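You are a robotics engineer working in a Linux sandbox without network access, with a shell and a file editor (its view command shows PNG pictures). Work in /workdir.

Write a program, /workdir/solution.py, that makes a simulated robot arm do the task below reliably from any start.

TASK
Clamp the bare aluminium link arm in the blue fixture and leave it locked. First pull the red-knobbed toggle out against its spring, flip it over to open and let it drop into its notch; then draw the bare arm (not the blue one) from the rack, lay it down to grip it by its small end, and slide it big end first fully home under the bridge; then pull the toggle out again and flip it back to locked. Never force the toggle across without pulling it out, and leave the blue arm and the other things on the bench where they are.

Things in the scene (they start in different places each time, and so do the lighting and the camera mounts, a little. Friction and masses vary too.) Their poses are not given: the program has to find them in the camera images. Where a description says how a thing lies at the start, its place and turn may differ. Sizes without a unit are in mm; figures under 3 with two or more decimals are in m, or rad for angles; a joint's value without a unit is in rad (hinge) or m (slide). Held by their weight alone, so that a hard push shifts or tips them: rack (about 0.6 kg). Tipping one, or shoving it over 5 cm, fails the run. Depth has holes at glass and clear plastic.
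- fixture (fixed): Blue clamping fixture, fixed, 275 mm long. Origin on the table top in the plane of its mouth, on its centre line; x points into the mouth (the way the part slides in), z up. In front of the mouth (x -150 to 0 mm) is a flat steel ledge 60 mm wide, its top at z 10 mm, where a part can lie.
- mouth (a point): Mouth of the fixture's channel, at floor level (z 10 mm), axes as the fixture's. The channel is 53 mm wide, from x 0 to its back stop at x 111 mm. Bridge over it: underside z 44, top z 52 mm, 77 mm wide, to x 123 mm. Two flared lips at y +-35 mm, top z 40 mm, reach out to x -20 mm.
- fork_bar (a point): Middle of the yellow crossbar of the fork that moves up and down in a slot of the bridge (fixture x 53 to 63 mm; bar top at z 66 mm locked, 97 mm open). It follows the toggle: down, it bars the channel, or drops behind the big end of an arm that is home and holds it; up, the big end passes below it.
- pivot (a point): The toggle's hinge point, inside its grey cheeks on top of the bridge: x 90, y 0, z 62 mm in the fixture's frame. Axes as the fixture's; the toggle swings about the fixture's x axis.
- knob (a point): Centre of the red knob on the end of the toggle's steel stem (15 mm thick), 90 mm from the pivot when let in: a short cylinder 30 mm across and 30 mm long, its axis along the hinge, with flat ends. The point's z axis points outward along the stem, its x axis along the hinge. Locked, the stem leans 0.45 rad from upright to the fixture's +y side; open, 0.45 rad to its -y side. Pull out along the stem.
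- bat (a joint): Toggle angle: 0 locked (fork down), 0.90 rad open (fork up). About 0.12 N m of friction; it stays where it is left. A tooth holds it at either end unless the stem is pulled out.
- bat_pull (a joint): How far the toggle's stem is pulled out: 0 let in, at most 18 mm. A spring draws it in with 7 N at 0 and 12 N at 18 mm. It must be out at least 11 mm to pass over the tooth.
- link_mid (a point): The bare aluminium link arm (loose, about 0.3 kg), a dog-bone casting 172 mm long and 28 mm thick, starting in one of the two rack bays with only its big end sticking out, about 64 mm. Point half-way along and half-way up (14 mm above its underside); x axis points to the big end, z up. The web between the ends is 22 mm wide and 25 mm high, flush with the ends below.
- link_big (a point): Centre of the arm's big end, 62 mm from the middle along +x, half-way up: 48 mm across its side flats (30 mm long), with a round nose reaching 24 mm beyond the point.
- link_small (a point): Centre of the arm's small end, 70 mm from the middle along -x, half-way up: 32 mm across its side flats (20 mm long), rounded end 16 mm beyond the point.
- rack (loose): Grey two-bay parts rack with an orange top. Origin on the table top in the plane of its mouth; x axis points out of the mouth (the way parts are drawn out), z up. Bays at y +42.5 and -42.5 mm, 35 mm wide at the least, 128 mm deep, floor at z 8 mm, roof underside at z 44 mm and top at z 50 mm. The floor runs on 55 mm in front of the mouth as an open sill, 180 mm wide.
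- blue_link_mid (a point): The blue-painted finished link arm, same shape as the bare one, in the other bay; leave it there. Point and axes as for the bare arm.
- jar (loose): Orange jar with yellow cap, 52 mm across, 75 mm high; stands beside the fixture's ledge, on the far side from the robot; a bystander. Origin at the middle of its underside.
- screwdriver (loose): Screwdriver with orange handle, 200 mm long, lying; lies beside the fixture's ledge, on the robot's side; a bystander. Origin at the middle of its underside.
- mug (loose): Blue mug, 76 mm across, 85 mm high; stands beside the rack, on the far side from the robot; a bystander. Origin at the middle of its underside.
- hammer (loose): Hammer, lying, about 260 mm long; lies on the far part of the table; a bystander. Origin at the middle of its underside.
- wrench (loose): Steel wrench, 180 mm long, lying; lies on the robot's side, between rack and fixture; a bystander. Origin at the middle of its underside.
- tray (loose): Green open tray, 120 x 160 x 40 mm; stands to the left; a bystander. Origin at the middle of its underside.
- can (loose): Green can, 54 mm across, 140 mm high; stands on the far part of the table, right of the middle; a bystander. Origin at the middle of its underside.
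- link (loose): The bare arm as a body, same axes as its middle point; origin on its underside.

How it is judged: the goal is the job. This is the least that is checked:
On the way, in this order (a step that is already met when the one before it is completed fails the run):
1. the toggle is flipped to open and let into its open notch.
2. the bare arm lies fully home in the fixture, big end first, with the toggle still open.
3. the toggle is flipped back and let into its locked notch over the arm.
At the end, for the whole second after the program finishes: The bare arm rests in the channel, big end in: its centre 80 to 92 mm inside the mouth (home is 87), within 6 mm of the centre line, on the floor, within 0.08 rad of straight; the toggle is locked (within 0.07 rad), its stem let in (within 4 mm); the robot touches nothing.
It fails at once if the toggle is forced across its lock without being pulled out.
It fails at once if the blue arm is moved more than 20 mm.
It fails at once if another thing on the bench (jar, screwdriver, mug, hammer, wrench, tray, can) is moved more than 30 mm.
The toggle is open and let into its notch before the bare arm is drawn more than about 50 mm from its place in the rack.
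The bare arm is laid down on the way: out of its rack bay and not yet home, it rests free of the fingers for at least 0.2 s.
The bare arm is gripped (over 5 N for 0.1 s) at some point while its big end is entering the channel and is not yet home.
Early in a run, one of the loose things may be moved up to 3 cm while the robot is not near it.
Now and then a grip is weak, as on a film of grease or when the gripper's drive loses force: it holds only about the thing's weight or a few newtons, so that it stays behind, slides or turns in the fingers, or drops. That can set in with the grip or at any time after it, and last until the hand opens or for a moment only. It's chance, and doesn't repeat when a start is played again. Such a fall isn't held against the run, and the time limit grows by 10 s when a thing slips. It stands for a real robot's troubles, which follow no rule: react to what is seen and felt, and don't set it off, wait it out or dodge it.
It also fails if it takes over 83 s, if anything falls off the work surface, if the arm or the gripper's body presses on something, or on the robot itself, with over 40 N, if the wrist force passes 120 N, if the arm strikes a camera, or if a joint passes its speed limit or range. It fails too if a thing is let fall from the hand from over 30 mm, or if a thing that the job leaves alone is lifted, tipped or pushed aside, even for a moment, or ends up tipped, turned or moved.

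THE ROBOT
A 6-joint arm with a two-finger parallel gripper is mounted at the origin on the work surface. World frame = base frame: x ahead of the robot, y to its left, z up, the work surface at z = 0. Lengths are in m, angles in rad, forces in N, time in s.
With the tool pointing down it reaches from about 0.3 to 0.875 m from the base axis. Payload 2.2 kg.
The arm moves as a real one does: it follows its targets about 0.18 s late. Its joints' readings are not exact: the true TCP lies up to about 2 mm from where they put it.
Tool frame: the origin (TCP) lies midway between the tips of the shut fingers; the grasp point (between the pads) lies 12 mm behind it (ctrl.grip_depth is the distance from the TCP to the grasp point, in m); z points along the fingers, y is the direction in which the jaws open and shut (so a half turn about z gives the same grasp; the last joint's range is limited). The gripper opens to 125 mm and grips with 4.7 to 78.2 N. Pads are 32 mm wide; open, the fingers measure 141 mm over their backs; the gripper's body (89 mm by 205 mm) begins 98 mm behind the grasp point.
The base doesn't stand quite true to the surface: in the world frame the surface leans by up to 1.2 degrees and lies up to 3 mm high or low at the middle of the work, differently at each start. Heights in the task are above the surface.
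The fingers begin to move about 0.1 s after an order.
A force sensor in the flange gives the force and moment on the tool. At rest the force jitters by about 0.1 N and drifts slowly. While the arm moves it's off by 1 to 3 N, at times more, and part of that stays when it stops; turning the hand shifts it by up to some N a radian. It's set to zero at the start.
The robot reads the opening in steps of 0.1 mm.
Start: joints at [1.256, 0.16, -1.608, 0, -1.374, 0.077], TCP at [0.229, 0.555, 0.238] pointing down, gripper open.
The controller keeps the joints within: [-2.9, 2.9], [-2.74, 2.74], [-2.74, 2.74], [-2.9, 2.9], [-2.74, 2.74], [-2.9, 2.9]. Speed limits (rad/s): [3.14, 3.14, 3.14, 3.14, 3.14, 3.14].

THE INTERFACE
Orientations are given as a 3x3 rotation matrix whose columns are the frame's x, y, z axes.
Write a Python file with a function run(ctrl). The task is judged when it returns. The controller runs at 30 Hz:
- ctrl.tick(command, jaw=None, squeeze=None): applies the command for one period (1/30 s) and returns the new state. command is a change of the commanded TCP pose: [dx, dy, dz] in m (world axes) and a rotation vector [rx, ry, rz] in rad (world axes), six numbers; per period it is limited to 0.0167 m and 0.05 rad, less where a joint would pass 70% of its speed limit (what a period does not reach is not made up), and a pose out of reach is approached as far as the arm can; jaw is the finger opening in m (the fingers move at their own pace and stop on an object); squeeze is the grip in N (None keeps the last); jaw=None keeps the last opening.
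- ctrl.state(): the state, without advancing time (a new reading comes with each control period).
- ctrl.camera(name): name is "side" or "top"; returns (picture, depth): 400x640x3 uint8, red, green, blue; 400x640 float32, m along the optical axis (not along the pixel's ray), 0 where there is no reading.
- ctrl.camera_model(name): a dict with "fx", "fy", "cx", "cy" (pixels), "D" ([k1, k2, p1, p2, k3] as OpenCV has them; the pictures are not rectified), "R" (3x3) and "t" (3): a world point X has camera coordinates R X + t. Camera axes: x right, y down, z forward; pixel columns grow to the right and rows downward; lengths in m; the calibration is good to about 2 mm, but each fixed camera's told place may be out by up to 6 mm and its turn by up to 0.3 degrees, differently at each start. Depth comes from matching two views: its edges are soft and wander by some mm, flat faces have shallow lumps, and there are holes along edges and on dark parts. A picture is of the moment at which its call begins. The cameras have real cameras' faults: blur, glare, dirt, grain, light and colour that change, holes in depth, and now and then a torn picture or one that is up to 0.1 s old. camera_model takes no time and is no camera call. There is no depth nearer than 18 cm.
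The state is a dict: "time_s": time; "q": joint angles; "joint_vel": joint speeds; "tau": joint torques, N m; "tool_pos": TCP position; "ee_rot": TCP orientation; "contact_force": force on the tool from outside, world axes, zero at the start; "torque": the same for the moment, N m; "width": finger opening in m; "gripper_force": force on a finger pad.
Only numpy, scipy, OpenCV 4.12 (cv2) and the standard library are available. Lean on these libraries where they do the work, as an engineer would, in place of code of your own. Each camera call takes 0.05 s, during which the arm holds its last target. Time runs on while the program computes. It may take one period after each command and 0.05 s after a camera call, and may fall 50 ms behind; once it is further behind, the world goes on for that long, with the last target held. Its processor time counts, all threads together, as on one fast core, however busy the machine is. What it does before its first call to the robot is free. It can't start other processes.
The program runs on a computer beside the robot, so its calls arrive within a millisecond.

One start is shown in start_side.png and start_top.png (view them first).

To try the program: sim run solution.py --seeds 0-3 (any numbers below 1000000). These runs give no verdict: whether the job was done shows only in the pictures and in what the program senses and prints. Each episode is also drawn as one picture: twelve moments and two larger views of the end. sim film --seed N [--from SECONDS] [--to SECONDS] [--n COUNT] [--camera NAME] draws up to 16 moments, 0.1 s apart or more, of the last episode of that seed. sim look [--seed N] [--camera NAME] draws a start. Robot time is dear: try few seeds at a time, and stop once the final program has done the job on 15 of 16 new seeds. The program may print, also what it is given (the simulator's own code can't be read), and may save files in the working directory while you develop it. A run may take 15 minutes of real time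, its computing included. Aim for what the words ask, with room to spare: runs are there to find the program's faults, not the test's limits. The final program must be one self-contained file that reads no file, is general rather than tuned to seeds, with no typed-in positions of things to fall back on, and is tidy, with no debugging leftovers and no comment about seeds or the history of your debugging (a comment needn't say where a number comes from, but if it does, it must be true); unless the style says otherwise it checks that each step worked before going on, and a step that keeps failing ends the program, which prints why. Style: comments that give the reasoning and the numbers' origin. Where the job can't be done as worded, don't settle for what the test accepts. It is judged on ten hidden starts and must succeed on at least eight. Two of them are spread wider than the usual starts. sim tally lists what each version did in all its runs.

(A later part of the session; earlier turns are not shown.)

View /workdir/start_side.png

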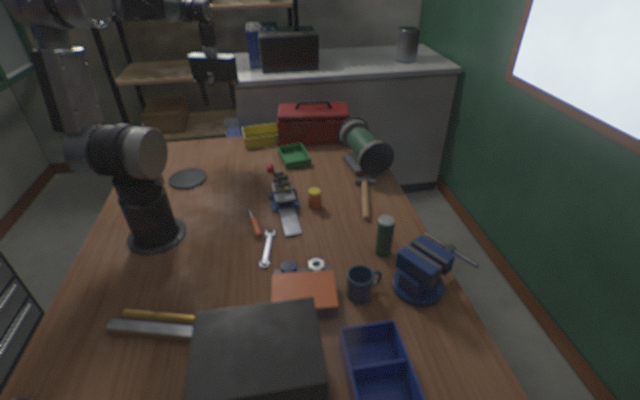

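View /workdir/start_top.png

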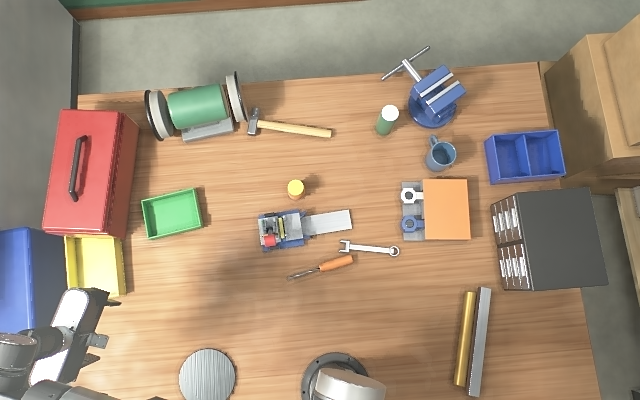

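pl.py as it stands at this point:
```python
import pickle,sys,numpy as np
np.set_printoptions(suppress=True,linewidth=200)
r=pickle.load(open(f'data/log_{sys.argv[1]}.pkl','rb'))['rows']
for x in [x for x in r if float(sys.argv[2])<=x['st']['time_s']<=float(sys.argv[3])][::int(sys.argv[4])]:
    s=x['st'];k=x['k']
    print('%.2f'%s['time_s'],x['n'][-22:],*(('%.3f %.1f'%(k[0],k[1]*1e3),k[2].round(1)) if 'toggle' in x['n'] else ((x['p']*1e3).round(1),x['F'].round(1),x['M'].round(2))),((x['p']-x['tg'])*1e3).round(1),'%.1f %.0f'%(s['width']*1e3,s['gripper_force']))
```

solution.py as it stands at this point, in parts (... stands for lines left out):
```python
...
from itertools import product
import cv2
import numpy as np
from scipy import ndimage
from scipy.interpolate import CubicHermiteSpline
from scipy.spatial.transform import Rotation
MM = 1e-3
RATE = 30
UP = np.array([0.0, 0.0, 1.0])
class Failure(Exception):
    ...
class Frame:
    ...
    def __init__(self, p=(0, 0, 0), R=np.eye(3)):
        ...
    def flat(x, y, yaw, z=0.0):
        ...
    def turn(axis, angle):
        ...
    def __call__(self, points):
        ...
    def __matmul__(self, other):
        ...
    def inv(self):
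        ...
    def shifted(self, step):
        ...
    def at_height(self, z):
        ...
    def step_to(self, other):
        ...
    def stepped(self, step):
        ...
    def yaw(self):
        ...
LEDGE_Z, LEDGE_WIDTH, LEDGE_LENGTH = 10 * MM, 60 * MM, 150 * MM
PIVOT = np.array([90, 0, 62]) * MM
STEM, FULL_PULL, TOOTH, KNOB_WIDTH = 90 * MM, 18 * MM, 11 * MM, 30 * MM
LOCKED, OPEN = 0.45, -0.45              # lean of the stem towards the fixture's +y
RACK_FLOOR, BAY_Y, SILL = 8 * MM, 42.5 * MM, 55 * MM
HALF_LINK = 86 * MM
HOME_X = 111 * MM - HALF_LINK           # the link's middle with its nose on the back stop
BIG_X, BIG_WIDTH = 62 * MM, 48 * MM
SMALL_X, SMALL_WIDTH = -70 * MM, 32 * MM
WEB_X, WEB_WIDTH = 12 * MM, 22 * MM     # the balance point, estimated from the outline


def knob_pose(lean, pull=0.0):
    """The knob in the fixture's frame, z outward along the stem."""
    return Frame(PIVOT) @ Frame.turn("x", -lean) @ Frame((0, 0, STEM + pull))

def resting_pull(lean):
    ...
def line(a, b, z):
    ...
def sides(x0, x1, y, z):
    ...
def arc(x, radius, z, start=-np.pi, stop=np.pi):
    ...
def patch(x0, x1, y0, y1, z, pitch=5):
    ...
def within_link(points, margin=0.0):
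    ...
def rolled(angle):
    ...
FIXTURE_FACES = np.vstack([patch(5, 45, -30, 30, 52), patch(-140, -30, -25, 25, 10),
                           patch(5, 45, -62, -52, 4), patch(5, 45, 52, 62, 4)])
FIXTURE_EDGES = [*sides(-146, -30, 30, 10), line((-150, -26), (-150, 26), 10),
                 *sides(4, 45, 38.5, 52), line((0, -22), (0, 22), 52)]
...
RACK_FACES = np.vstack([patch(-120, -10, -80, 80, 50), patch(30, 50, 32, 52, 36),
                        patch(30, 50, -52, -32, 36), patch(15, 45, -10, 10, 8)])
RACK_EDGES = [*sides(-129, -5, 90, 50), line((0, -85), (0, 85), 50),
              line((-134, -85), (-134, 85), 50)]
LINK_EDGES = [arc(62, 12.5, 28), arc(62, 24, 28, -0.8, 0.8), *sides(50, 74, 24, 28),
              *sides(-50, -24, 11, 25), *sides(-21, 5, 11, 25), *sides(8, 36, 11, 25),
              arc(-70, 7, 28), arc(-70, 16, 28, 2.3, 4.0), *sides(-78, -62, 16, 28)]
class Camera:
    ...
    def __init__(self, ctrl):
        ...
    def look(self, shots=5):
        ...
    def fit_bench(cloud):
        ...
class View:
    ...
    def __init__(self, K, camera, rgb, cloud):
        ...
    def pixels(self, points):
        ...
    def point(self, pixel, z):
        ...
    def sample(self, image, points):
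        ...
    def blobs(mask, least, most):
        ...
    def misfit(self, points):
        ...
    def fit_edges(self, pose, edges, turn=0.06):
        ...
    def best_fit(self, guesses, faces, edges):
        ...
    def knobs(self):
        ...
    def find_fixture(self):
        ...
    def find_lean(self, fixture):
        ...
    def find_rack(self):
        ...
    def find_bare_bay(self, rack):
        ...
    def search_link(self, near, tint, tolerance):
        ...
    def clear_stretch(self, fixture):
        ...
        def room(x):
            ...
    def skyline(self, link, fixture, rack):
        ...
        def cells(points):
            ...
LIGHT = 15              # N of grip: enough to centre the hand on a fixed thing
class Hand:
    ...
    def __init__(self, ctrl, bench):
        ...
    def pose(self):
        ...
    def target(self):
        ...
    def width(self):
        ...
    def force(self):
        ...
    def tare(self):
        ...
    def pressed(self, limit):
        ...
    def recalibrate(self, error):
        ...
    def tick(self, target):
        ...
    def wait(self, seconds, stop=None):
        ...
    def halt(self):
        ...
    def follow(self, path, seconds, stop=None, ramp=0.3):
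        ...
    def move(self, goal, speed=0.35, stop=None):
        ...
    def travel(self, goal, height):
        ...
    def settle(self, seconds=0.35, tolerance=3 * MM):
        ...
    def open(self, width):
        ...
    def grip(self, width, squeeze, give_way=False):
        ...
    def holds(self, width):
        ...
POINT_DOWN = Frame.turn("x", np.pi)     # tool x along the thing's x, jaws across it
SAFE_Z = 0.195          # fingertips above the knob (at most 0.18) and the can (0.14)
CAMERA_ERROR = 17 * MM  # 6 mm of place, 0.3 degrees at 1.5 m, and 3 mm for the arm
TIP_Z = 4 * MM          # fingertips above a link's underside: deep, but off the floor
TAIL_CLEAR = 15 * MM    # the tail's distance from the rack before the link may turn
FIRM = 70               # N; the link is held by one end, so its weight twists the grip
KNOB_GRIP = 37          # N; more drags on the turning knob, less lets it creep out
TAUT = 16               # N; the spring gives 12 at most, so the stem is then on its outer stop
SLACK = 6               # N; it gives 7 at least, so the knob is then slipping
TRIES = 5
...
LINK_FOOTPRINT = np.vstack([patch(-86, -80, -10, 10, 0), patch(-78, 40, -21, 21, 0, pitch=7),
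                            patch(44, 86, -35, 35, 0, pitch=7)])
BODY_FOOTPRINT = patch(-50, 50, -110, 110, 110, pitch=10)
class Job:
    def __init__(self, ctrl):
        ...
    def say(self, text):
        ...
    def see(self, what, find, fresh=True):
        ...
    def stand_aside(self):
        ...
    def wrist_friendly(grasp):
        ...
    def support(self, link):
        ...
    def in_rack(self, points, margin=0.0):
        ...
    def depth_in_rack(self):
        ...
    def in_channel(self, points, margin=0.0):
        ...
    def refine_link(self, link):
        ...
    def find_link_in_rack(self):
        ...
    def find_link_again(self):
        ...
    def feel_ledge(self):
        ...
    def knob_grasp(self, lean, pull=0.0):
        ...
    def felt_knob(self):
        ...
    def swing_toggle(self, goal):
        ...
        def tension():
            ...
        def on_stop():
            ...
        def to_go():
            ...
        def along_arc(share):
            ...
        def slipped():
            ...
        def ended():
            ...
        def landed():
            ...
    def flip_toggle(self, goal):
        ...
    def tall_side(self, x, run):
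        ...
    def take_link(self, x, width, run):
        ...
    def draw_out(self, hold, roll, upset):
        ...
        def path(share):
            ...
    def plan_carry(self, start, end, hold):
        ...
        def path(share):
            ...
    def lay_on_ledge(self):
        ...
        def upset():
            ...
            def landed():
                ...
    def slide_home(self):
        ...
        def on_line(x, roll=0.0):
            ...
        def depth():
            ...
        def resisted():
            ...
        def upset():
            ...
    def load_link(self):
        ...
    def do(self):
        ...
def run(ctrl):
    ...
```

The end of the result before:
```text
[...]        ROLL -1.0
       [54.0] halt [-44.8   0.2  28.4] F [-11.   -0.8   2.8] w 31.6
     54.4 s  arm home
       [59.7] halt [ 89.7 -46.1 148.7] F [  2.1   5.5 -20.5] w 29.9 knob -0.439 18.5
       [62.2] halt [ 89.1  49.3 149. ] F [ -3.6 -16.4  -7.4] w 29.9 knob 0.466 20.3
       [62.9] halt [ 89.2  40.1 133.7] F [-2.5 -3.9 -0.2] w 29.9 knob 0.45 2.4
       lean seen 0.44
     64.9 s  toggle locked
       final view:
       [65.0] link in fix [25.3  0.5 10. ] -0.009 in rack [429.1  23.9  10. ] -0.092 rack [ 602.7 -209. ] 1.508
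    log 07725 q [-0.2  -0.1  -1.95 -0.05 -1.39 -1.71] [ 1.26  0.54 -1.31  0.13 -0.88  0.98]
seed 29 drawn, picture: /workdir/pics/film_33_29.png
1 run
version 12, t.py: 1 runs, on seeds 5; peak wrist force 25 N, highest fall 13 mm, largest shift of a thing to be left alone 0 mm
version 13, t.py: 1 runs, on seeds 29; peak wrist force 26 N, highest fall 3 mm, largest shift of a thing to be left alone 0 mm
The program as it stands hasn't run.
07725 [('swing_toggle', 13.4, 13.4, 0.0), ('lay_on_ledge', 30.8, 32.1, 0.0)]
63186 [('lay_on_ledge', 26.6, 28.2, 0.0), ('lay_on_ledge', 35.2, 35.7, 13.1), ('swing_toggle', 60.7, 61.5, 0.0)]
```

```bash
cd /workdir; python3 pl.py 63186 34.1 36 2; echo; python3 pl.py 63186 42.1 43.6 3
```

```bash
cd /workdir; sed -n '355,960p' solution.py
```

```text
34.11 /take_link/move/follow [-191.5   39.7   49.7] [ 0.5 -0.6 -0.9] [-0.04 -0.05 -0.01] [-0.4 -1.1  9.8] 46.0 0
34.17 /take_link/move/follow [-191.5   39.7   46.7] [ 0.5 -0.1 -0.5] [-0.01 -0.07 -0.01] [-0.5 -1.1 11.3] 46.0 0
34.24 /take_link/move/follow [-191.3   40.4   42.3] [ 0.4 -0.8 -0.3] [-0.01 -0.05  0.  ] [-0.2 -0.4 11.4] 46.0 0
34.31 /take_link/move/follow [-191.    41.    37.6] [ 0.9 -0.4  0.2] [ 0.01 -0.06 -0.01] [ 0.1  0.1 11.2] 46.0 0
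34.38 /take_link/move/follow [-190.9   41.1   33. ] [ 0.7 -0.6 -0.2] [-0.   -0.06 -0.02] [ 0.1  0.3 11.1] 46.0 0
34.44 /take_link/move/follow [-190.9   41.1   28.5] [-0.1 -1.1  0.7] [ 0.01 -0.08 -0.02] [ 0.1  0.2 11.2] 46.0 0
34.51 /take_link/move/follow [-190.9   41.    24.1] [-0.1 -0.7  0.5] [-0.01 -0.07 -0.02] [0.1 0.2 9.8] 46.0 0
34.58 n_ledge/take_link/wait [-190.9   41.1   19.8] [ 0.9 -0.4 -0.2] [-0.03 -0.06 -0.02] [0.1 0.2 5.8] 46.0 0
34.64 n_ledge/take_link/grip [-190.7   41.6   16.2] [ 0.6 -0.2  1. ] [ 0.02 -0.06 -0.  ] [0.3 0.8 2.2] 46.0 0
34.71 n_ledge/take_link/grip [-190.7   41.8   14.5] [ 0.3 -0.6  1.2] [ 0.02 -0.05 -0.01] [0.4 1.  0.5] 46.0 0
34.77 n_ledge/take_link/grip [-190.9   41.2   14.2] [ 0.3 -0.6  0.4] [-0.01 -0.06 -0.01] [0.1 0.4 0.2] 36.7 0
34.84 n_ledge/take_link/grip [-191.    40.8   14.3] [ 0.2 -0.4  0.2] [-0.11 -0.05 -0.06] [ 0.  -0.1  0.3] 22.1 15
34.91 n_ledge/take_link/grip [-191.1   40.6   14.3] [-0.   0.2  0.1] [-0.04 -0.09 -0.  ] [-0.1 -0.2  0.3] 22.1 15
34.98 ge/take_link/grip/wait [-191.1   40.6   14.3] [-0.1 -0.3 -0.4] [ 0.01 -0.06 -0.03] [-0.1 -0.2  0.3] 21.7 70
35.04 ge/take_link/grip/wait [-191.1   40.7   14.3] [ 0.4 -0.7 -0.8] [-0.02 -0.11  0.  ] [-0.1 -0.2  0.3] 21.9 23
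35.11 ge/take_link/grip/wait [-191.1   40.6   14.3] [ 0.2 -0.2 -0.4] [-0.   -0.1  -0.01] [-0.1 -0.2  0.3] 22.0 14
35.17 ge/take_link/grip/wait [-191.1   40.6   14.3] [ 0.2 -0.5 -1. ] [-0.02 -0.07 -0.  ] [-0.1 -0.2  0.3] 22.0 13
35.24 y_on_ledge/move/follow [-191.1   40.6   14.2] [ 0.3 -0.3 -0.9] [-0.04 -0.06 -0.01] [-0.1 -0.2 -0. ] 22.0 13
35.31 y_on_ledge/move/follow [-191.1   40.6   14.2] [ 0.3 -0.2 -1. ] [-0.05 -0.06 -0.02] [-0.1 -0.2 -2.4] 22.0 13
35.38 y_on_ledge/move/follow [-191.1   40.6   14.2] [ 0.2 -0.2 -0.7] [-0.17 -0.07 -0.01] [-0.1 -0.2 -7. ] 22.0 13
35.44 y_on_ledge/move/follow [-190.9   41.1   14.5] [1.  0.6 1.8] [-0.06 -0.05 -0.  ] [  0.1   0.3 -11.3] 22.0 13
35.51 y_on_ledge/move/follow [-190.2   42.8   17. ] [0.7 0.1 2.4] [-0.09 -0.06 -0.01] [  0.8   1.9 -13.4] 22.0 13
35.58 y_on_ledge/move/follow [-190.    42.9   21.2] [0.4 0.3 2.2] [ 0.01 -0.06 -0.01] [  1.    2.1 -11.6] 21.9 13
35.64 nk/lay_on_ledge/follow [-190.    42.6   25.9] [-0.3 -1.5  1.4] [ 0.09 -0.07 -0.03] [ 1.   1.7 -7.1] 21.7 13
35.71 nk/lay_on_ledge/follow [-190.3   41.5   29.8] [ 0.1 -1.2  0.6] [ 0.7   0.13 -0.09] [ 0.6  0.7 -3.2] 17.2 22
35.77 link/lay_on_ledge/open [-190.7   40.3   32.7] [  1.8  -1.8 -11.3] [-0.04 -0.08 -0.02] [-0.4 -1.2  1.5] 4.3 0
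35.84 link/lay_on_ledge/open [-190.6   40.1   32.8] [ 0.2  0.3 -0.6] [ 0.32 -0.02 -0.01] [-0.2 -1.4  1.6] 1.0 2
35.91 link/lay_on_ledge/open [-190.6   40.9   32.5] [ 0.  -1.9 -1.2] [-0.1  -0.04 -0.01] [-0.2 -0.6  1.3] 10.3 0
35.98 link/lay_on_ledge/open [-190.5   40.3   32.6] [0.6 0.  0.3] [-0.03 -0.04 -0.01] [-0.1 -1.2  1.4] 26.6 0

42.10 /take_link/move/follow [-194.1   36.7   30.8] [-0.3 -0.4  0.3] [-0.   -0.09 -0.02] [ 0.1  0.3 11.1] 46.0 0
42.20 /take_link/move/follow [-194.1   36.6   24.1] [-0.9 -1.  -0.4] [-0.02 -0.05 -0.01] [0.1 0.2 9.8] 46.0 0
42.30 n_ledge/take_link/wait [-194.    36.9   17.8] [-0.  -0.5  0.9] [-0.   -0.09 -0.03] [0.2 0.5 3.8] 46.0 0
42.40 n_ledge/take_link/grip [-193.9   37.4   14.5] [-0.3 -0.7  0.7] [ 0.02 -0.07 -0.01] [0.4 1.  0.5] 46.0 0
42.50 n_ledge/take_link/grip [-194.2   36.5   14.3] [-0.3 -0.1  0.8] [-0.01 -0.07 -0.02] [0.  0.1 0.3] 29.0 0
42.60 n_ledge/take_link/grip [-194.3   36.2   14.3] [-0.5 -0.  -0. ] [-0.04 -0.09 -0.01] [-0.1 -0.2  0.3] 22.2 15
42.70 ge/take_link/grip/wait [-194.3   36.2   14.3] [-0.4 -0.2 -0.6] [ 0.03 -0.06 -0.02] [-0.1 -0.2  0.3] 21.7 70
42.80 ge/take_link/grip/wait [-194.3   36.3   14.3] [-0.4 -0.5 -1.1] [ 0.07 -0.15 -0.01] [-0.1 -0.2  0.3] 21.9 44
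42.90 y_on_ledge/move/follow [-194.3   36.3   14.3] [-0.3 -0.6 -1.9] [ 0.09 -0.12 -0.01] [-0.1 -0.2  0.3] 21.9 44
43.00 y_on_ledge/move/follow [-194.3   36.3   14.3] [-0.3 -0.5 -2.4] [ 0.1  -0.11 -0.01] [-0.1 -0.2 -2.3] 21.9 44
43.10 y_on_ledge/move/follow [-194.3   36.3   14.3] [-0.2 -0.1 -1.2] [-0.26 -0.03 -0.01] [-0.1 -0.2 -9.2] 21.9 44
43.20 y_on_ledge/move/follow [-193.    39.    16.4] [-0.5 -1.1  4.8] [ 0.09 -0.07 -0.02] [  1.2   2.5 -14. ] 21.9 44
43.30 nk/lay_on_ledge/follow [-192.9   38.9   23. ] [-0.3  0.1  3.8] [ 0.   -0.05 -0.02] [  1.3   2.5 -10. ] 21.9 44
43.40 nk/lay_on_ledge/follow [-193.4   36.9   29.5] [0.4 0.1 2.9] [-0.09 -0.04 -0.01] [ 0.7  0.5 -3.5] 21.9 44
43.50 nk/lay_on_ledge/follow [-193.5   36.2   32. ] [0.3 0.1 3.1] [-0.02 -0.05  0.  ] [-1.2  0.5 -1. ] 21.9 44
43.60 nk/lay_on_ledge/follow [-193.   37.   32.] [-0.6 -0.4  3.7] [-0.02 -0.15 -0.01] [-5.1  3.2 -1. ] 21.9 44
```

```text
        # The margins take in the depth's soft edges.
        ledge = np.all(np.abs(fixture.inv()(points) / MM - [-75, 0, 0]) < [87, 42, 20], axis=1)
        sill = np.all(np.abs(rack.inv()(points) / MM) < [67, 102, 20], axis=1)
        itself = within_link(link.inv()(points), 14 * MM) & (z < 45 * MM)
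        points = points[~(ledge | sill | itself)]
        tops = np.zeros((size, size))
        np.maximum.at(tops, cells(points), points[:, 2])
        tops = cv2.dilate(tops, np.ones((3, 3)))
        return lambda query: tops[cells(query)]


# ---------------------------------------------------------------------- moving

LIGHT = 15              # N of grip: enough to centre the hand on a fixed thing


class Hand:
    """The gripper: smooth moves that stop on a felt condition, and the jaws."""

    def __init__(self, ctrl, bench):
        self.ctrl, self.bench = ctrl, bench
        self.state = ctrl.state()
        self.commanded = Frame(self.state["tool_pos"], self.state["ee_rot"])
        self.jaw, self.squeeze = None, None
        self.readings = []
        self.zero = np.zeros(3)
        self.wait(0.1)

    @property
    def pose(self):
        return self.bench.inv() @ Frame(self.state["tool_pos"], self.state["ee_rot"])

    @property
    def target(self):
        return self.bench.inv() @ self.commanded

    @property
    def width(self):
        return self.state["width"]

    @property
    def force(self):
        return (np.mean(self.readings[-2:], axis=0) - self.zero) @ self.bench.R

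    def tare(self):
        """Zero the sensor, whose offset changes with every long move."""
        self.zero = np.mean(self.readings[-5:], axis=0)

    def pressed(self, limit):
        return lambda: np.linalg.norm(self.force) > limit

    def recalibrate(self, error):
        """Things were felt this far from where they were seen: move the bench frame with them."""
        self.bench = self.bench @ Frame(error)

    def tick(self, target):
        goal = self.bench @ target
        self.state = self.ctrl.tick(self.commanded.step_to(goal), jaw=self.jaw, squeeze=self.squeeze)
        self.commanded = goal
        self.readings.append(self.state["contact_force"])

    def wait(self, seconds, stop=None):
        for _ in range(round(seconds * RATE)):
            self.tick(self.target)
            if stop and stop():
                self.halt()
                return False
        return True

    def halt(self):
        """Take the target back to the hand, which would otherwise run on for 0.18 s."""
        here = self.pose
        step = self.target.step_to(here)
        ticks = int(max(np.linalg.norm(step[:3]) / 0.015, np.linalg.norm(step[3:]) / 0.045)) + 1
        for _ in range(ticks):
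            self.tick(self.target.stepped(step / ticks))

    def follow(self, path, seconds, stop=None, ramp=0.3):
        """Run through path(0..1) at the pace of `seconds`, easing in and out. False if stopped."""
        ramp_ticks = max(round(ramp * RATE), 1)
        pace = np.convolve(np.ones(int(seconds * RATE) + 1), np.hanning(ramp_ticks + 2)[1:-1])
        for share in np.cumsum(pace) / pace.sum():
            self.tick(path(share))
            if stop and stop():
                self.halt()
                return False
        return True

    def move(self, goal, speed=0.35, stop=None):
        """Move straight. 0.35 m/s and 1.2 rad/s keep clear of the controller's limits."""
        start = self.target
        step = start.step_to(goal)
        seconds = max(np.linalg.norm(step[:3]) / speed, np.linalg.norm(step[3:]) / min(1.2, 8 * speed))
        return self.follow(lambda share: start.stepped(share * step), seconds, stop, ramp=0.1 + 0.7 * speed)

    def travel(self, goal, height):
        """Go up to a safe height, across, and down to the goal."""
        if self.target.p[2] < height - 5 * MM:
            self.move(self.target.at_height(height))
        self.move(goal.at_height(max(height, goal.p[2])))
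        if goal.p[2] < height:
            self.move(goal)

    def settle(self, seconds=0.35, tolerance=3 * MM):
        """Come to rest in the air and zero the sensor.

        Commands are relative, so the controller's target is only known by adding
        them up. If the resting hand is elsewhere, that sum is put right.
        """
        self.wait(seconds)
        if np.linalg.norm(self.pose.p - self.target.p) > tolerance:
            goal = self.target
            self.wait(0.5)
            self.commanded = self.bench @ self.pose
            self.move(goal, 0.05)
            self.wait(0.2)
        self.tare()

    def open(self, width):
        self.jaw = width
        for _ in range(RATE):
            self.tick(self.target)
            if self.width > width - 4 * MM:
                return
        raise Failure("the fingers do not open")

    def grip(self, width, squeeze, give_way=False):
        """Shut the jaws; True if they stop on something of the expected width.

        They shut lightly, so as not to knock the thing, and then tighten. The arm
        is soft (measured: about 2 N/mm), so a fixed thing pulls the hand to its
        middle; with give_way the target goes along, leaving no side load.
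        """
        self.jaw, self.squeeze = 0.0, LIGHT
        widths = []
        while len(widths) < 9 or (np.ptp(widths[-3:]) > 0.3 * MM and len(widths) < 1.5 * RATE):
            axis = self.target.R[:, 1]
            pulled = (self.pose.p - self.target.p) @ axis if give_way and len(widths) > 4 else 0
            self.tick(self.target.shifted(pulled * axis))
            widths.append(self.width)
        if abs(self.width - width) > 8 * MM:
            return False
        self.squeeze = squeeze
        self.wait(0.25)
        return self.holds(width)

    def holds(self, width):
        return abs(self.width - width) < 2.5 * MM


# --------------------------------------------------------------------- the job

POINT_DOWN = Frame.turn("x", np.pi)     # tool x along the thing's x, jaws across it
SAFE_Z = 0.195          # fingertips above the knob (at most 0.18) and the can (0.14)
CAMERA_ERROR = 17 * MM  # 6 mm of place, 0.3 degrees at 1.5 m, and 3 mm for the arm
TIP_Z = 4 * MM          # fingertips above a link's underside: deep, but off the floor
TAIL_CLEAR = 15 * MM    # the tail's distance from the rack before the link may turn
FIRM = 70               # N; the link is held by one end, so its weight twists the grip
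KNOB_GRIP = 37          # N; more drags on the turning knob, less lets it creep out
TAUT = 16               # N; the spring gives 12 at most, so the stem is then on its outer stop
SLACK = 6               # N; it gives 7 at least, so the knob is then slipping
TRIES = 5
# What a carried link and the fingers on it sweep, and the gripper's body above them.
LINK_FOOTPRINT = np.vstack([patch(-86, -80, -10, 10, 0), patch(-78, 40, -21, 21, 0, pitch=7),
                            patch(44, 86, -35, 35, 0, pitch=7)])
BODY_FOOTPRINT = patch(-50, 50, -110, 110, 110, pitch=10)


class Job:
    def __init__(self, ctrl):
        self.ctrl = ctrl
        self.camera = Camera(ctrl)
        self.view = None
        self.fixture = self.see("the fixture", View.find_fixture)
        self.rack = self.see("the rack", View.find_rack, fresh=False)
        self.hand = Hand(ctrl, self.camera.bench)
        self.bay_y = self.tint = self.contrast = None
        self.link = None        # where the bare link was last seen or left
        self.lean, self.pull = LOCKED, 0.0      # the same for the toggle's stem

    def say(self, text):
        print(f"{self.ctrl.state()['time_s']:5.1f} s  {text}")

    # Looking.

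    def see(self, what, find, fresh=True):
        for attempt in range(3):
            if fresh or attempt:
                self.view = self.camera.look()
            found = find(self.view)
            if found is not None:
                return found
        raise Failure(f"cannot see {what}")

    def stand_aside(self):
        """Swing out past the fixture, away from the rack, so that the camera sees both."""
        bearing, rack_bearing = (np.arctan2(p[1], p[0]) for p in (self.fixture(PIVOT), self.rack.p))
        bearing += np.copysign(0.3, bearing - rack_bearing)
        spot = 0.55 * np.cos(bearing), 0.55 * np.sin(bearing), SAFE_Z + 0.025
        self.hand.travel(Frame(spot, self.hand.target.R), SAFE_Z)
        self.hand.wait(0.15)

    @staticmethod
    def wrist_friendly(grasp):
        """Of a grasp and its half turn, the one that keeps the last joint well within +-2.9 rad."""
        outward = grasp.p[:2] / np.linalg.norm(grasp.p[:2])
        return grasp if grasp.R[:2, 0] @ outward > np.cos(2.75) else grasp @ Frame.turn("z", np.pi)

    def support(self, link):
        """The highest floor under the link: ledge, rack or bench."""
        spine = link(line((-80, 0), (80, 0), 0)[0])
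        x, y, _ = self.fixture.inv()(spine).T
        if np.any((x > -LEDGE_LENGTH) & (x < 0) & (np.abs(y) < LEDGE_WIDTH / 2 + 10 * MM)):
            return LEDGE_Z
        x, y, _ = self.rack.inv()(spine).T
        return RACK_FLOOR if np.any((x < SILL) & (np.abs(y) < 90 * MM)) else 0.0

    def in_rack(self, points, margin=0.0):
        x, y, _ = self.rack.inv()(points).T
        return (x < margin) & (np.abs(y) < 90 * MM)

    def depth_in_rack(self):
        """How far the link's tail is under the rack's roof."""
        return -self.rack.inv()(self.link((-HALF_LINK, 0, 0)))[0]

    def in_channel(self, points, margin=0.0):
        x, y, _ = self.fixture.inv()(points).T
        return (x > -margin) & (np.abs(y) < 40 * MM)

    def refine_link(self, link):
        """Fit the link's visible edges. A hidden end must be in the middle of its bay or channel."""
        link = link.at_height(self.support(link))
        for _ in range(2):
            big, small = link((BIG_X, 0, 0)), link((SMALL_X, 0, 0))
            hidden = True
            if self.in_rack(small, -20 * MM):
                small = self.rack((self.rack.inv()(small)[0], self.bay_y, 0))
                seen, seen_x = big, BIG_X
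            elif self.in_channel(big):
                big = self.fixture((self.fixture.inv()(big)[0], 0, 0))
                seen, seen_x = small, SMALL_X
            else:
                seen, seen_x, hidden = big, BIG_X, False
            yaw = np.arctan2(big[1] - small[1], big[0] - small[0])
            link = Frame.flat(*seen[:2], yaw, link.p[2]) @ Frame((-seen_x, 0, 0))
            edges = [edge for edge in LINK_EDGES if not np.any(
                self.in_rack(link(edge[0]), 4 * MM) | self.in_channel(link(edge[0]), 4 * MM))]
            link = self.view.fit_edges(link, edges, turn=0 if hidden else 0.06)
        return link

    def find_link_in_rack(self):
        """Looked for only now, since the rack or the link may have been moved meanwhile."""
        self.rack = self.see("the rack", View.find_rack, fresh=False)
        self.bay_y, self.tint, self.contrast = self.see(
            "which arm is bare", lambda view: view.find_bare_bay(self.rack), fresh=False)
        self.link = self.refine_link(self.rack @ Frame((64 * MM - HALF_LINK, self.bay_y, 0)))

    def find_link_again(self):
        self.stand_aside()
        # The second, looser match allows for changed light yet still leaves the blue arm out.
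        rough = self.see("the bare arm", lambda view: view.search_link(self.link, self.tint, 0.65 * self.contrast)
                         or view.search_link(self.link, self.tint, 0.85 * self.contrast))
        self.rack = self.view.find_rack() or self.rack
        self.link = self.refine_link(rough)

    # Calibration by touch.

    def feel_ledge(self):
        """Touch the ledge's top for the height error, then grip its sides for the sideways one."""
        hand = self.hand
        spot = self.fixture @ Frame((self.view.clear_stretch(self.fixture), 0, LEDGE_Z))
        spot = self.wrist_friendly(spot @ POINT_DOWN)
        hand.jaw = 10 * MM
        # The camera's height can be 10 mm out, and the arm starts up to 6 mm off its target.
        hand.travel(spot.shifted(20 * MM * UP), max(SAFE_Z, hand.target.p[2]))
        hand.settle(tolerance=0)
        if hand.move(spot.shifted(-20 * MM * UP), 0.022, stop=lambda: hand.force[2] > 3.5):
            raise Failure("the ledge is not felt where it was seen")
        hand.recalibrate((hand.pose.p[2] - LEDGE_Z) * UP)

        for _ in range(TRIES):
            hand.move(spot.shifted(7 * MM * UP), 0.1)
            hand.open(LEDGE_WIDTH + 2 * CAMERA_ERROR)
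            if (hand.move(spot.shifted(-6 * MM * UP), 0.04, stop=hand.pressed(8))
                    and hand.grip(LEDGE_WIDTH, LIGHT, give_way=True)):
                across = self.fixture.R[:, 1]
                hand.recalibrate((hand.pose.p - spot.p) @ across * across)
                hand.open(LEDGE_WIDTH + 14 * MM)
                return
            hand.open(LEDGE_WIDTH + 2 * CAMERA_ERROR)
        raise Failure("the fingers do not find the ledge's sides")

    # The toggle.

    def knob_grasp(self, lean, pull=0.0):
        """Pads centred on the knob's flat ends, hand upright.

        The knob's axis is the hinge's, so it turns between the pads as the stem
        swings. Turning the hand with it would sweep the wrist through 0.4 m,
        which this arm cannot track to the few mm that the tooth allows.
        """
        centre = self.fixture @ Frame(knob_pose(lean, pull).p)
        side = np.sign(self.fixture.p @ self.fixture.R[:, 1]) or 1
        return centre @ Frame.turn("z", side * np.pi / 2) @ POINT_DOWN @ Frame((0, 0, self.ctrl.grip_depth))

    def felt_knob(self):
        """Lean and pull of the held knob, and the force on the hand in the knob's axes."""
        _, y, z = self.fixture.inv()(self.hand.pose((0, 0, -self.ctrl.grip_depth))) - PIVOT
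        lean = np.arctan2(y, z)
        return lean, np.hypot(y, z) - STEM, self.hand.force @ (self.fixture @ knob_pose(lean)).R

    def swing_toggle(self, goal):
        """With the knob held: pull, swing, let in. Returns what went wrong, or None."""
        hand, start = self.hand, self.lean
        way = np.sign(goal)

        def tension():
            return -self.felt_knob()[2][2]

        def on_stop():
            return tension() > TAUT + 2

        def to_go():
            return way * (goal - self.felt_knob()[0])

        # The soft arm trails its target by some mm under load, so each target lies
        # beyond the true one and the move ends on what is measured.
        free = (hand.move(self.knob_grasp(start, FULL_PULL - 2 * MM), 0.05, on_stop)
                and hand.move(self.knob_grasp(start, FULL_PULL + 12 * MM), 0.018, on_stop)
                and (tension() < SLACK or hand.wait(0.4, on_stop)))
        stop_at = self.felt_knob()[1]
        if free or abs(stop_at - FULL_PULL) > 5 * MM:
            # Or the stem was resting at another depth than thought: allow for that next time.
            self.pull = np.clip(self.pull + FULL_PULL - stop_at, 0, TOOTH)
            return "the knob slipped as it was pulled"

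        out = stop_at + 2 * MM
        beyond = goal + way * 0.2

        def along_arc(share):
            # Steer the radius to keep the stem on its stop, 7 mm clear of the
            # tooth, even if the knob creeps in the pads as it turns.
            nonlocal out
            sagging = self.felt_knob()[1] < stop_at - 1.5 * MM
            out += 0.06 * MM * (3 if sagging else np.clip(TAUT - tension(), -8, 3))
            return self.knob_grasp(start + share * (beyond - start), out)

        def slipped():
            return tension() < SLACK or self.felt_knob()[1] > stop_at + 9 * MM or not hand.holds(KNOB_WIDTH)

        def ended():
            # Hinge and pad friction drag with up to 9 N; more is the tooth or the end stop.
            return slipped() or to_go() < 0 or abs(self.felt_knob()[2][1]) > 15

        if hand.follow(along_arc, abs(beyond - start) / 0.55, ended, ramp=0.7):
            hand.wait(0.5, ended)
        self.lean = np.clip(self.felt_knob()[0], OPEN, LOCKED)
        self.pull = resting_pull(self.lean)
        if slipped() or to_go() > 0.04:
            return "the knob slipped or stuck in mid-swing"

        # The spring pulls until the stem lands: on the tooth after 7 mm, in the notch after 18.
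        seated = self.felt_knob()[1] - FULL_PULL

        def landed():
            return tension() < 2 or self.felt_knob()[1] < seated + 1.5 * MM

        if hand.move(self.knob_grasp(goal + way * 0.02, seated - 4 * MM), 0.035, landed):
            hand.wait(0.3, landed)
        if self.felt_knob()[1] > seated + 6 * MM:
            return "the stem was not felt to drop into its notch"
        self.lean = goal
        return None

    def flip_toggle(self, goal):
        hand = self.hand
        for _ in range(TRIES):
            grasp = self.knob_grasp(self.lean, self.pull)
            hand.jaw = KNOB_WIDTH + 2 * CAMERA_ERROR + 6 * MM
            hand.travel(grasp.at_height(SAFE_Z), SAFE_Z)
            hand.settle()
            if (hand.move(grasp, 0.1, hand.pressed(10)) and hand.wait(0.1)
                    and hand.grip(KNOB_WIDTH, KNOB_GRIP, give_way=True)):
                # The knob's flat ends give the last of the camera's errors: along the fixture.
                along = self.fixture.R[:, 0]
                hand.recalibrate((hand.pose.p - grasp.p) @ along * along)
                trouble = self.swing_toggle(goal)
            else:
                trouble = "the fingers missed the knob"
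            hand.open(KNOB_WIDTH + 25 * MM)
            self.stand_aside()
            self.view = self.camera.look()
            seen = self.view.find_lean(self.fixture)
            # The hand knows the lean better than the camera, unless the two plainly differ.
            if seen is not None and abs(seen - self.lean) > (0.05 if trouble else 0.1):
                self.lean, self.pull = seen, resting_pull(seen)
                trouble = trouble or "the knob is not where it was left"
            if not trouble:
                return
            self.say(trouble)
        raise Failure("the toggle will not flip")

    # The link.

    def tall_side(self, x, run):
        """+1 or -1 if, on that side of the link, something stands in the way of the gripper's body."""
        skyline = self.view.skyline(self.link, self.fixture, self.rack)
        swept = np.vstack([BODY_FOOTPRINT + [x + step, 0, TIP_Z] for step in np.linspace(0, run, 4)])
        body = self.link(swept)
        return np.sign(swept[skyline(body) > body[:, 2] - 5 * MM, 1].sum())

    def take_link(self, x, width, run):
        """Grip the link across, x from its middle, in order to move it forward by `run`.

        Returns the hand's pose on the link and the roll the link is held at, or None.
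        The gripper's body normally rides 122 mm up, below the can's top. Next to
        the can, a shallow grip (13 mm) and a roll (8 mm) lift the body's end over
        it; at 0.08 rad the link still fits both its bay and the channel.
        """
        hand = self.hand
        roll = 0.08 * self.tall_side(x, run)
        # On the bare bench the tips stay 9 mm up, in case the flat wrench lies alongside.
        tip_z = TIP_Z + 13 * MM if roll else max(TIP_Z, 9 * MM - self.link.p[2])
        hold = self.link.inv() @ self.wrist_friendly(self.link @ Frame((x, 0, tip_z)) @ POINT_DOWN)
        held = self.link @ rolled(roll) @ hold
        grasp = held.at_height(self.link.p[2] + tip_z)
        hand.jaw = width + 24 * MM
        hand.travel(grasp.shifted(36 * MM * UP), SAFE_Z)
        hand.settle()
        if (hand.move(grasp, 0.07, hand.pressed(8)) and hand.wait(0.1, hand.pressed(8))
                and hand.grip(width, LIGHT if roll else FIRM)):
            if roll:    # give the link room to come up on its edge before tightening
                hand.move(held, 0.03)
                hand.squeeze = FIRM
                hand.wait(0.4)
            return hold, roll
        hand.open(width + 24 * MM)
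        return None

    def draw_out(self, hold, roll, upset):
        """Draw the link along its bay until its tail is clear. False if upset."""
        tail = self.link @ Frame((-HALF_LINK, 0, 0))
        depth = self.depth_in_rack()
        length = depth + TAIL_CLEAR
        # The bay has 8 mm of headroom. The tail rides 2.5 mm up (a roll gives most of that),
        # so as not to drag the rack; 3 mm more go to tipping the nose up, more steeply as
        # less is left inside, to clear the ledge or a tool lying in front of the rack.
        lift, tip = (0.7 if roll else 2.5) * MM, 3 * MM
        if not self.in_rack(self.link((WEB_X, 0, 0)), SILL - 5 * MM):
            # Left this far out, the link has tipped over the sill and its tail is at the roof.
            lift = tip = 0.0

        def path(share):
            pitch = tip / max(depth - share * length, 25 * MM) * min(1.0, 2 * share)
            moved = tail.shifted(share * length * self.rack.R[:, 0] + lift * UP)
            return moved @ Frame.turn("y", -pitch) @ Frame((HALF_LINK, 0, 0)) @ rolled(roll) @ hold

        return self.hand.move(path(0), 0.03, upset) and self.hand.follow(path, length / 0.08, upset)

    def plan_carry(self, start, end, hold):
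        """Choose a level curve between two link poses. Returns the hand's path and its length.

        The grip may weaken at any time, so the link flies low, and round things
        rather than over them: a link that sags or drops would drag them along.
        """
        skyline = self.view.skyline(self.link, self.fixture, self.rack)
        to_middle = Frame((-SMALL_X, 0, 0))
        footprint = to_middle(np.vstack([LINK_FOOTPRINT, BODY_FOOTPRINT + hold.p]))
        offset = start.inv() @ end
        knots = [[*start((SMALL_X, 0, 0))[:2], start.yaw], [*end((SMALL_X, 0, 0))[:2], start.yaw + offset.yaw]]
        samples = np.linspace(0, 1, 30)
        # A link picked up after a slip may have lain aslant, and hang lower at one end.
        clearance = (9 if self.depth_in_rack() > HALF_LINK else 15) * MM
        plans = []
        # The small end leaves and arrives more or less lengthwise, while the nose may swing ahead of it.
        for lead_out, lead_in, swing in product((0, 0.15, 0.3, 0.45), (0, 0.15, 0.3), (0, 1.2, 2.4, 3.6)):
            swing *= np.sign(offset.p[1])
            curve = CubicHermiteSpline([0, 1], knots, [[*(lead_out * start.R[:2, 0]), swing],
                                                       [*(lead_in * end.R[:2, 0]), -swing / 2]])
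            poses = curve(samples)
            tops = np.array([(skyline(Frame.flat(*pose)(footprint)) - footprint[:, 2]).max() for pose in poses])
            stride = np.linalg.norm(np.diff(poses, axis=0) * [1, 1, 2 * HALF_LINK], axis=1)
            height = max(tops.max(), LEDGE_Z + 4 * MM) + clearance
            over_things = stride[tops[1:] > 12 * MM].sum()
            plans.append((height + 0.1 * stride.sum() + 0.3 * over_things, height, stride, curve))
        _, height, stride, curve = min(plans, key=lambda plan: plan[0])
        covered = np.r_[0, np.cumsum(stride)] / stride.sum()

        def path(share):
            return Frame.flat(*curve(np.interp(share, covered, samples)), height) @ to_middle @ hold

        return path, stride.sum()

    def lay_on_ledge(self):
        """Bring the link from the rack, or from where it fell, to the ledge. Returns any trouble."""
        hand = self.hand
        # The balance point is the steadier hold, once the fingers can get at it.
        buried = self.in_rack(self.link((WEB_X, 0, 0)), 28 * MM)
        x, width = (BIG_X, BIG_WIDTH) if buried else (WEB_X, WEB_WIDTH)
        racked = self.in_rack(self.link((-HALF_LINK, 0, 0)), 5 * MM)
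        taken = self.take_link(x, width, self.depth_in_rack() + TAIL_CLEAR if racked else 0)
        if taken is None:
            return "the fingers missed the arm"
        hold, roll = taken

        def upset():
            # Pads that slide off the flats shut further. The sensor alone can read 4 N in motion.
            return not hand.holds(width) or np.linalg.norm(hand.force * [1, 1, 0.4]) > 9

        carried = not racked or self.draw_out(hold, roll, upset)
        if carried:
            # Nose 15 mm short of the lips; the balance point is then 40 mm within the ledge.
            end = self.fixture @ Frame((-35 * MM - HALF_LINK, 0, LEDGE_Z))
            start = hand.target @ hold.inv()
            path, length = self.plan_carry(Frame.flat(*start.p[:2], start.yaw), end, hold)
            carried = hand.move(path(0), 0.08, upset) and hand.follow(path, length / 0.12, upset, ramp=0.5)

        # Wherever it has got to, the link is put down before the fingers open.
        link = hand.target @ hold.inv()
        self.link = Frame.flat(*link.p[:2], link.yaw, self.support(link))
        if hand.width > WEB_WIDTH / 2:
            def landed():
                return hand.force[2] > 12
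            if hand.move((self.link @ hold).shifted(-0.5 * MM * UP), 0.04, landed):
                hand.wait(0.25, landed)
        hand.open(width + 20 * MM)
        return None if carried else "the arm slipped or caught on the way"

    def slide_home(self):
        """Push the link home by its small end. Returns any trouble."""
        hand = self.hand
        taken = self.take_link(SMALL_X, SMALL_WIDTH, HOME_X - self.fixture.inv()(self.link.p)[0])
        if taken is None:
            return "the fingers missed the small end"
        hold, roll = taken

        def on_line(x, roll=0.0):
            # Just off the floor: the bridge leaves 6 mm of headroom.
            return self.fixture @ Frame((x, 0, LEDGE_Z + (0.5 if roll else 1.5) * MM)) @ rolled(roll) @ hold

        def depth():
            return (self.fixture.inv() @ hand.pose @ hold.inv()).p[0]

        def resisted():
            return -hand.force @ self.fixture.R[:, 0] > 9       # sliding takes about 2 N

        def upset():
            return resisted() or not hand.holds(SMALL_WIDTH) or np.linalg.norm(hand.force) > 25

        # Line up, slide in (any roll fading on the way), and creep up to the back stop.
        free = (hand.move(on_line(depth(), roll), 0.04, upset)
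                and hand.move(on_line(max(depth(), HOME_X - 7 * MM)), 0.08, upset)
                and hand.move(on_line(HOME_X + 9 * MM), 0.018, upset)
                and hand.wait(0.4, upset))
        reached = depth()
        home = not free and hand.holds(SMALL_WIDTH) and -3 * MM < reached - HOME_X < 5 * MM
        self.link = self.fixture @ Frame((reached, 0, LEDGE_Z))
        hand.move(hand.target.at_height((self.link @ hold).p[2]), 0.03)
        hand.open(SMALL_WIDTH + 20 * MM)
        return None if home else f"the back stop was not felt ({(reached - HOME_X) / MM:+.0f} mm from home)"

    def load_link(self):
        """Do whichever step the link's place calls for, until it is home."""
        self.find_link_in_rack()
        for _ in range(TRIES + 2):
            lies = self.fixture.inv() @ self.link
            x, y, _ = lies((WEB_X, 0, 0))
            if x > 10 * MM - LEDGE_LENGTH and abs(y) < 18 * MM and abs(lies.yaw) < 0.25:
                trouble = self.slide_home()
                if not trouble:
                    return
            else:
                trouble = self.lay_on_ledge()
            self.say(trouble or "arm laid on the ledge")
            self.find_link_again()
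        raise Failure("the arm will not go home")

    def do(self):
        self.feel_ledge()
        self.flip_toggle(OPEN)
        self.say("toggle open")
        self.load_link()
        self.say("arm home")
        self.flip_toggle(LOCKED)
        self.say("toggle locked")


def run(ctrl):
    try:
        Job(ctrl).do()
    except Failure as failure:
        print(f"Stopped: {failure}.")
```

```bash
cd /workdir; cat > ed.py <<'E'
s=open('solution.py').read()
def rep(a,b):
    global s
    assert s.count(a)==1,a
    s=s.replace(a,b)
rep("WEB_X, WEB_WIDTH = 12 * MM","WEB_X, WEB_WIDTH = 10 * MM")
rep("TAIL_CLEAR = 15 * MM    # the tail's distance from the rack before the link may turn","TAIL_CLEAR = 25 * MM    # drawn past the rack's mouth: about what the pads can slide on the flats unfelt")
rep("the can, a shallow grip (13 mm) and a roll (8 mm) lift the body's end over\n        it; at 0.08 rad","the can, a shallower grip gains 13 mm and a roll 8 mm more at the body's end,\n        which clears it; at 0.08 rad")
rep('''        # Wherever it has got to, the link is put down before the fingers open.
''','''        if not carried:
            hand.wait(0.2)      # if the link is gone, the jaws shut fully in this time

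        # Wherever it has got to, a link that is still held is put down before the fingers open.
''')
rep("upset, ramp=0.5)\n\n        if not carried","upset, ramp=0.5)\n        if not carried")
rep("        # Line up, slide in (any roll fading on the way), and creep up to the back stop.\n","        # Line up, slide in (any roll fading on the way), and creep up to the back stop.\n        # A link that is already deep comes back for that run-up, which shows it isn't jammed.\n")
rep("on_line(max(depth(), HOME_X - 7 * MM))","on_line(HOME_X - 11 * MM)")
rep('''    def find_link_again(self):
        self.stand_aside()
''','''    def find_link_again(self):
        """Look for the link near where it was left; the hand must be standing aside."""
''')
rep('''            self.find_link_again()
        raise''','''            self.stand_aside()
            self.find_link_again()
        raise''')
rep('''        self.say("toggle locked")
''','''        self.find_link_again()
        x, y, _ = self.fixture.inv()(self.link.p) - [HOME_X, 0, 0]
        if np.hypot(x, y) > 5 * MM:
            raise Failure("the toggle is locked, but the arm is not seen at home")
        self.say(f"toggle locked; arm seen {np.hypot(x, y) / MM:.1f} mm from home")
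''')
rep("def settle(self, seconds=0.35, tolerance=3 * MM):","def settle(self, tolerance=3 * MM):")
rep("        self.wait(seconds)\n        if np","        self.wait(0.35)\n        if np")
open('solution.py','w').write(s)
E
python3 ed.py; sed -n 1,75p solution.py; grep -n "^def \|^class \|    def " solution.py | awk '{print $2,$3}' | sort | uniq -d; sim run solution.py --seeds 100-103; sim tally | tail -2
```

```text
"""Clamp the bare link arm in the blue fixture and leave it locked.

The top camera finds the things: depth roughly, colour edges to about 1 mm.
Its told mounting can put everything over 10 mm out, though, and the channel
has 2.5 mm of play a side. So the hand first feels the fixed fixture, and the
shift it finds is applied to all that the camera sees. Every contact move
watches the wrist force and the jaw opening; after a slip the hand lets go,
finds the thing again and carries on from where it is.

All poses are in the bench frame: the base frame levelled to the work surface.
"""
from itertools import product

import cv2
import numpy as np
from scipy import ndimage
from scipy.interpolate import CubicHermiteSpline
from scipy.spatial.transform import Rotation

MM = 1e-3
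RATE = 30
UP = np.array([0.0, 0.0, 1.0])


class Failure(Exception):
    """A step that cannot be made to work; it ends the program."""


class Frame:
    """A rigid pose: origin p and axes R, both in the parent frame."""

    def __init__(self, p=(0, 0, 0), R=np.eye(3)):
        self.p, self.R = np.array(p, float), np.array(R, float)

    @staticmethod
    def flat(x, y, yaw, z=0.0):
        c, s = np.cos(yaw), np.sin(yaw)
        return Frame((x, y, z), [[c, -s, 0], [s, c, 0], [0, 0, 1]])

    @staticmethod
    def turn(axis, angle):
        return Frame(R=Rotation.from_euler(axis, angle).as_matrix())

    def __call__(self, points):
        return np.asarray(points, float) @ self.R.T + self.p

    def __matmul__(self, other):
        return Frame(self(other.p), self.R @ other.R)

    def inv(self):
        return Frame(-self.R.T @ self.p, self.R.T)

    def shifted(self, step):
        return Frame(self.p + step, self.R)

    def at_height(self, z):
        return Frame((*self.p[:2], z), self.R)

    def step_to(self, other):
        """Shift and rotation vector (six numbers) that lead to the other pose."""
        return np.r_[other.p - self.p, Rotation.from_matrix(other.R @ self.R.T).as_rotvec()]

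    def stepped(self, step):
        return Frame(self.p + step[:3], Rotation.from_rotvec(step[3:]).as_matrix() @ self.R)

    @property
    def yaw(self):
        return np.arctan2(self.R[1, 0], self.R[0, 0])


# ------------------------------------------------------------------ the things
# Sizes are from the task's description unless noted.

LEDGE_Z, LEDGE_WIDTH, LEDGE_LENGTH = 10 * MM, 60 * MM, 150 * MM
PIVOT = np.array([90, 0, 62]) * MM
def __init__(self,
def landed():
def path(share):
def upset():
seed 100: ran (59.26 s, 0.56 s of it while the program computed)
  peaks (forces smoothed over 0.04 s; joint_speed as a share of its limit): {'wrist_N': 25.53, 'joint_speed': 0.58}
  printed:
     18.4 s  toggle open
     24.5 s  the arm slipped or caught on the way
     37.5 s  arm laid on the ledge
     47.3 s  arm home
     58.0 s  toggle locked; arm seen 0.6 mm from home
seed 101: ran (50.22 s, 0.43 s of it while the program computed)
  peaks (forces smoothed over 0.04 s; joint_speed as a share of its limit): {'wrist_N': 26.03, 'joint_speed': 0.57}
  printed:
     18.4 s  toggle open
     28.3 s  arm laid on the ledge
     38.1 s  arm home
     48.9 s  toggle locked; arm seen 0.4 mm from home
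seed 102: ran (49.92 s, 0.4 s of it while the program computed)
  peaks (forces smoothed over 0.04 s; joint_speed as a share of its limit): {'wrist_N': 26.68, 'joint_speed': 0.57}
  printed:
     18.4 s  toggle open
     28.0 s  arm laid on the ledge
     37.8 s  arm home
     48.6 s  toggle locked; arm seen 0.5 mm from home
seed 103: ran (49.82 s, 0.43 s of it while the program computed)
  peaks (forces smoothed over 0.04 s; joint_speed as a share of its limit): {'wrist_N': 25.98, 'joint_speed': 0.64}
  printed:
     17.9 s  toggle open
     27.9 s  arm laid on the ledge
     37.7 s  arm home
     48.5 s  toggle locked; arm seen 0.9 mm from home
seed 100 drawn, picture: /workdir/pics/film_37_100.png
seed 101 drawn, picture: /workdir/pics/film_37_101.png
seed 102 drawn, picture: /workdir/pics/film_37_102.png
seed 103 drawn, picture: /workdir/pics/film_37_103.png
4 run
version 13, t.py: 1 runs, on seeds 29; peak wrist force 26 N, highest fall 3 mm, largest shift of a thing to be left alone 0 mm
version 14, solution.py as it stands: 4 runs, on seeds 100-103; peak wrist force 27 N, highest fall 0 mm, largest shift of a thing to be left alone 0 mm
```

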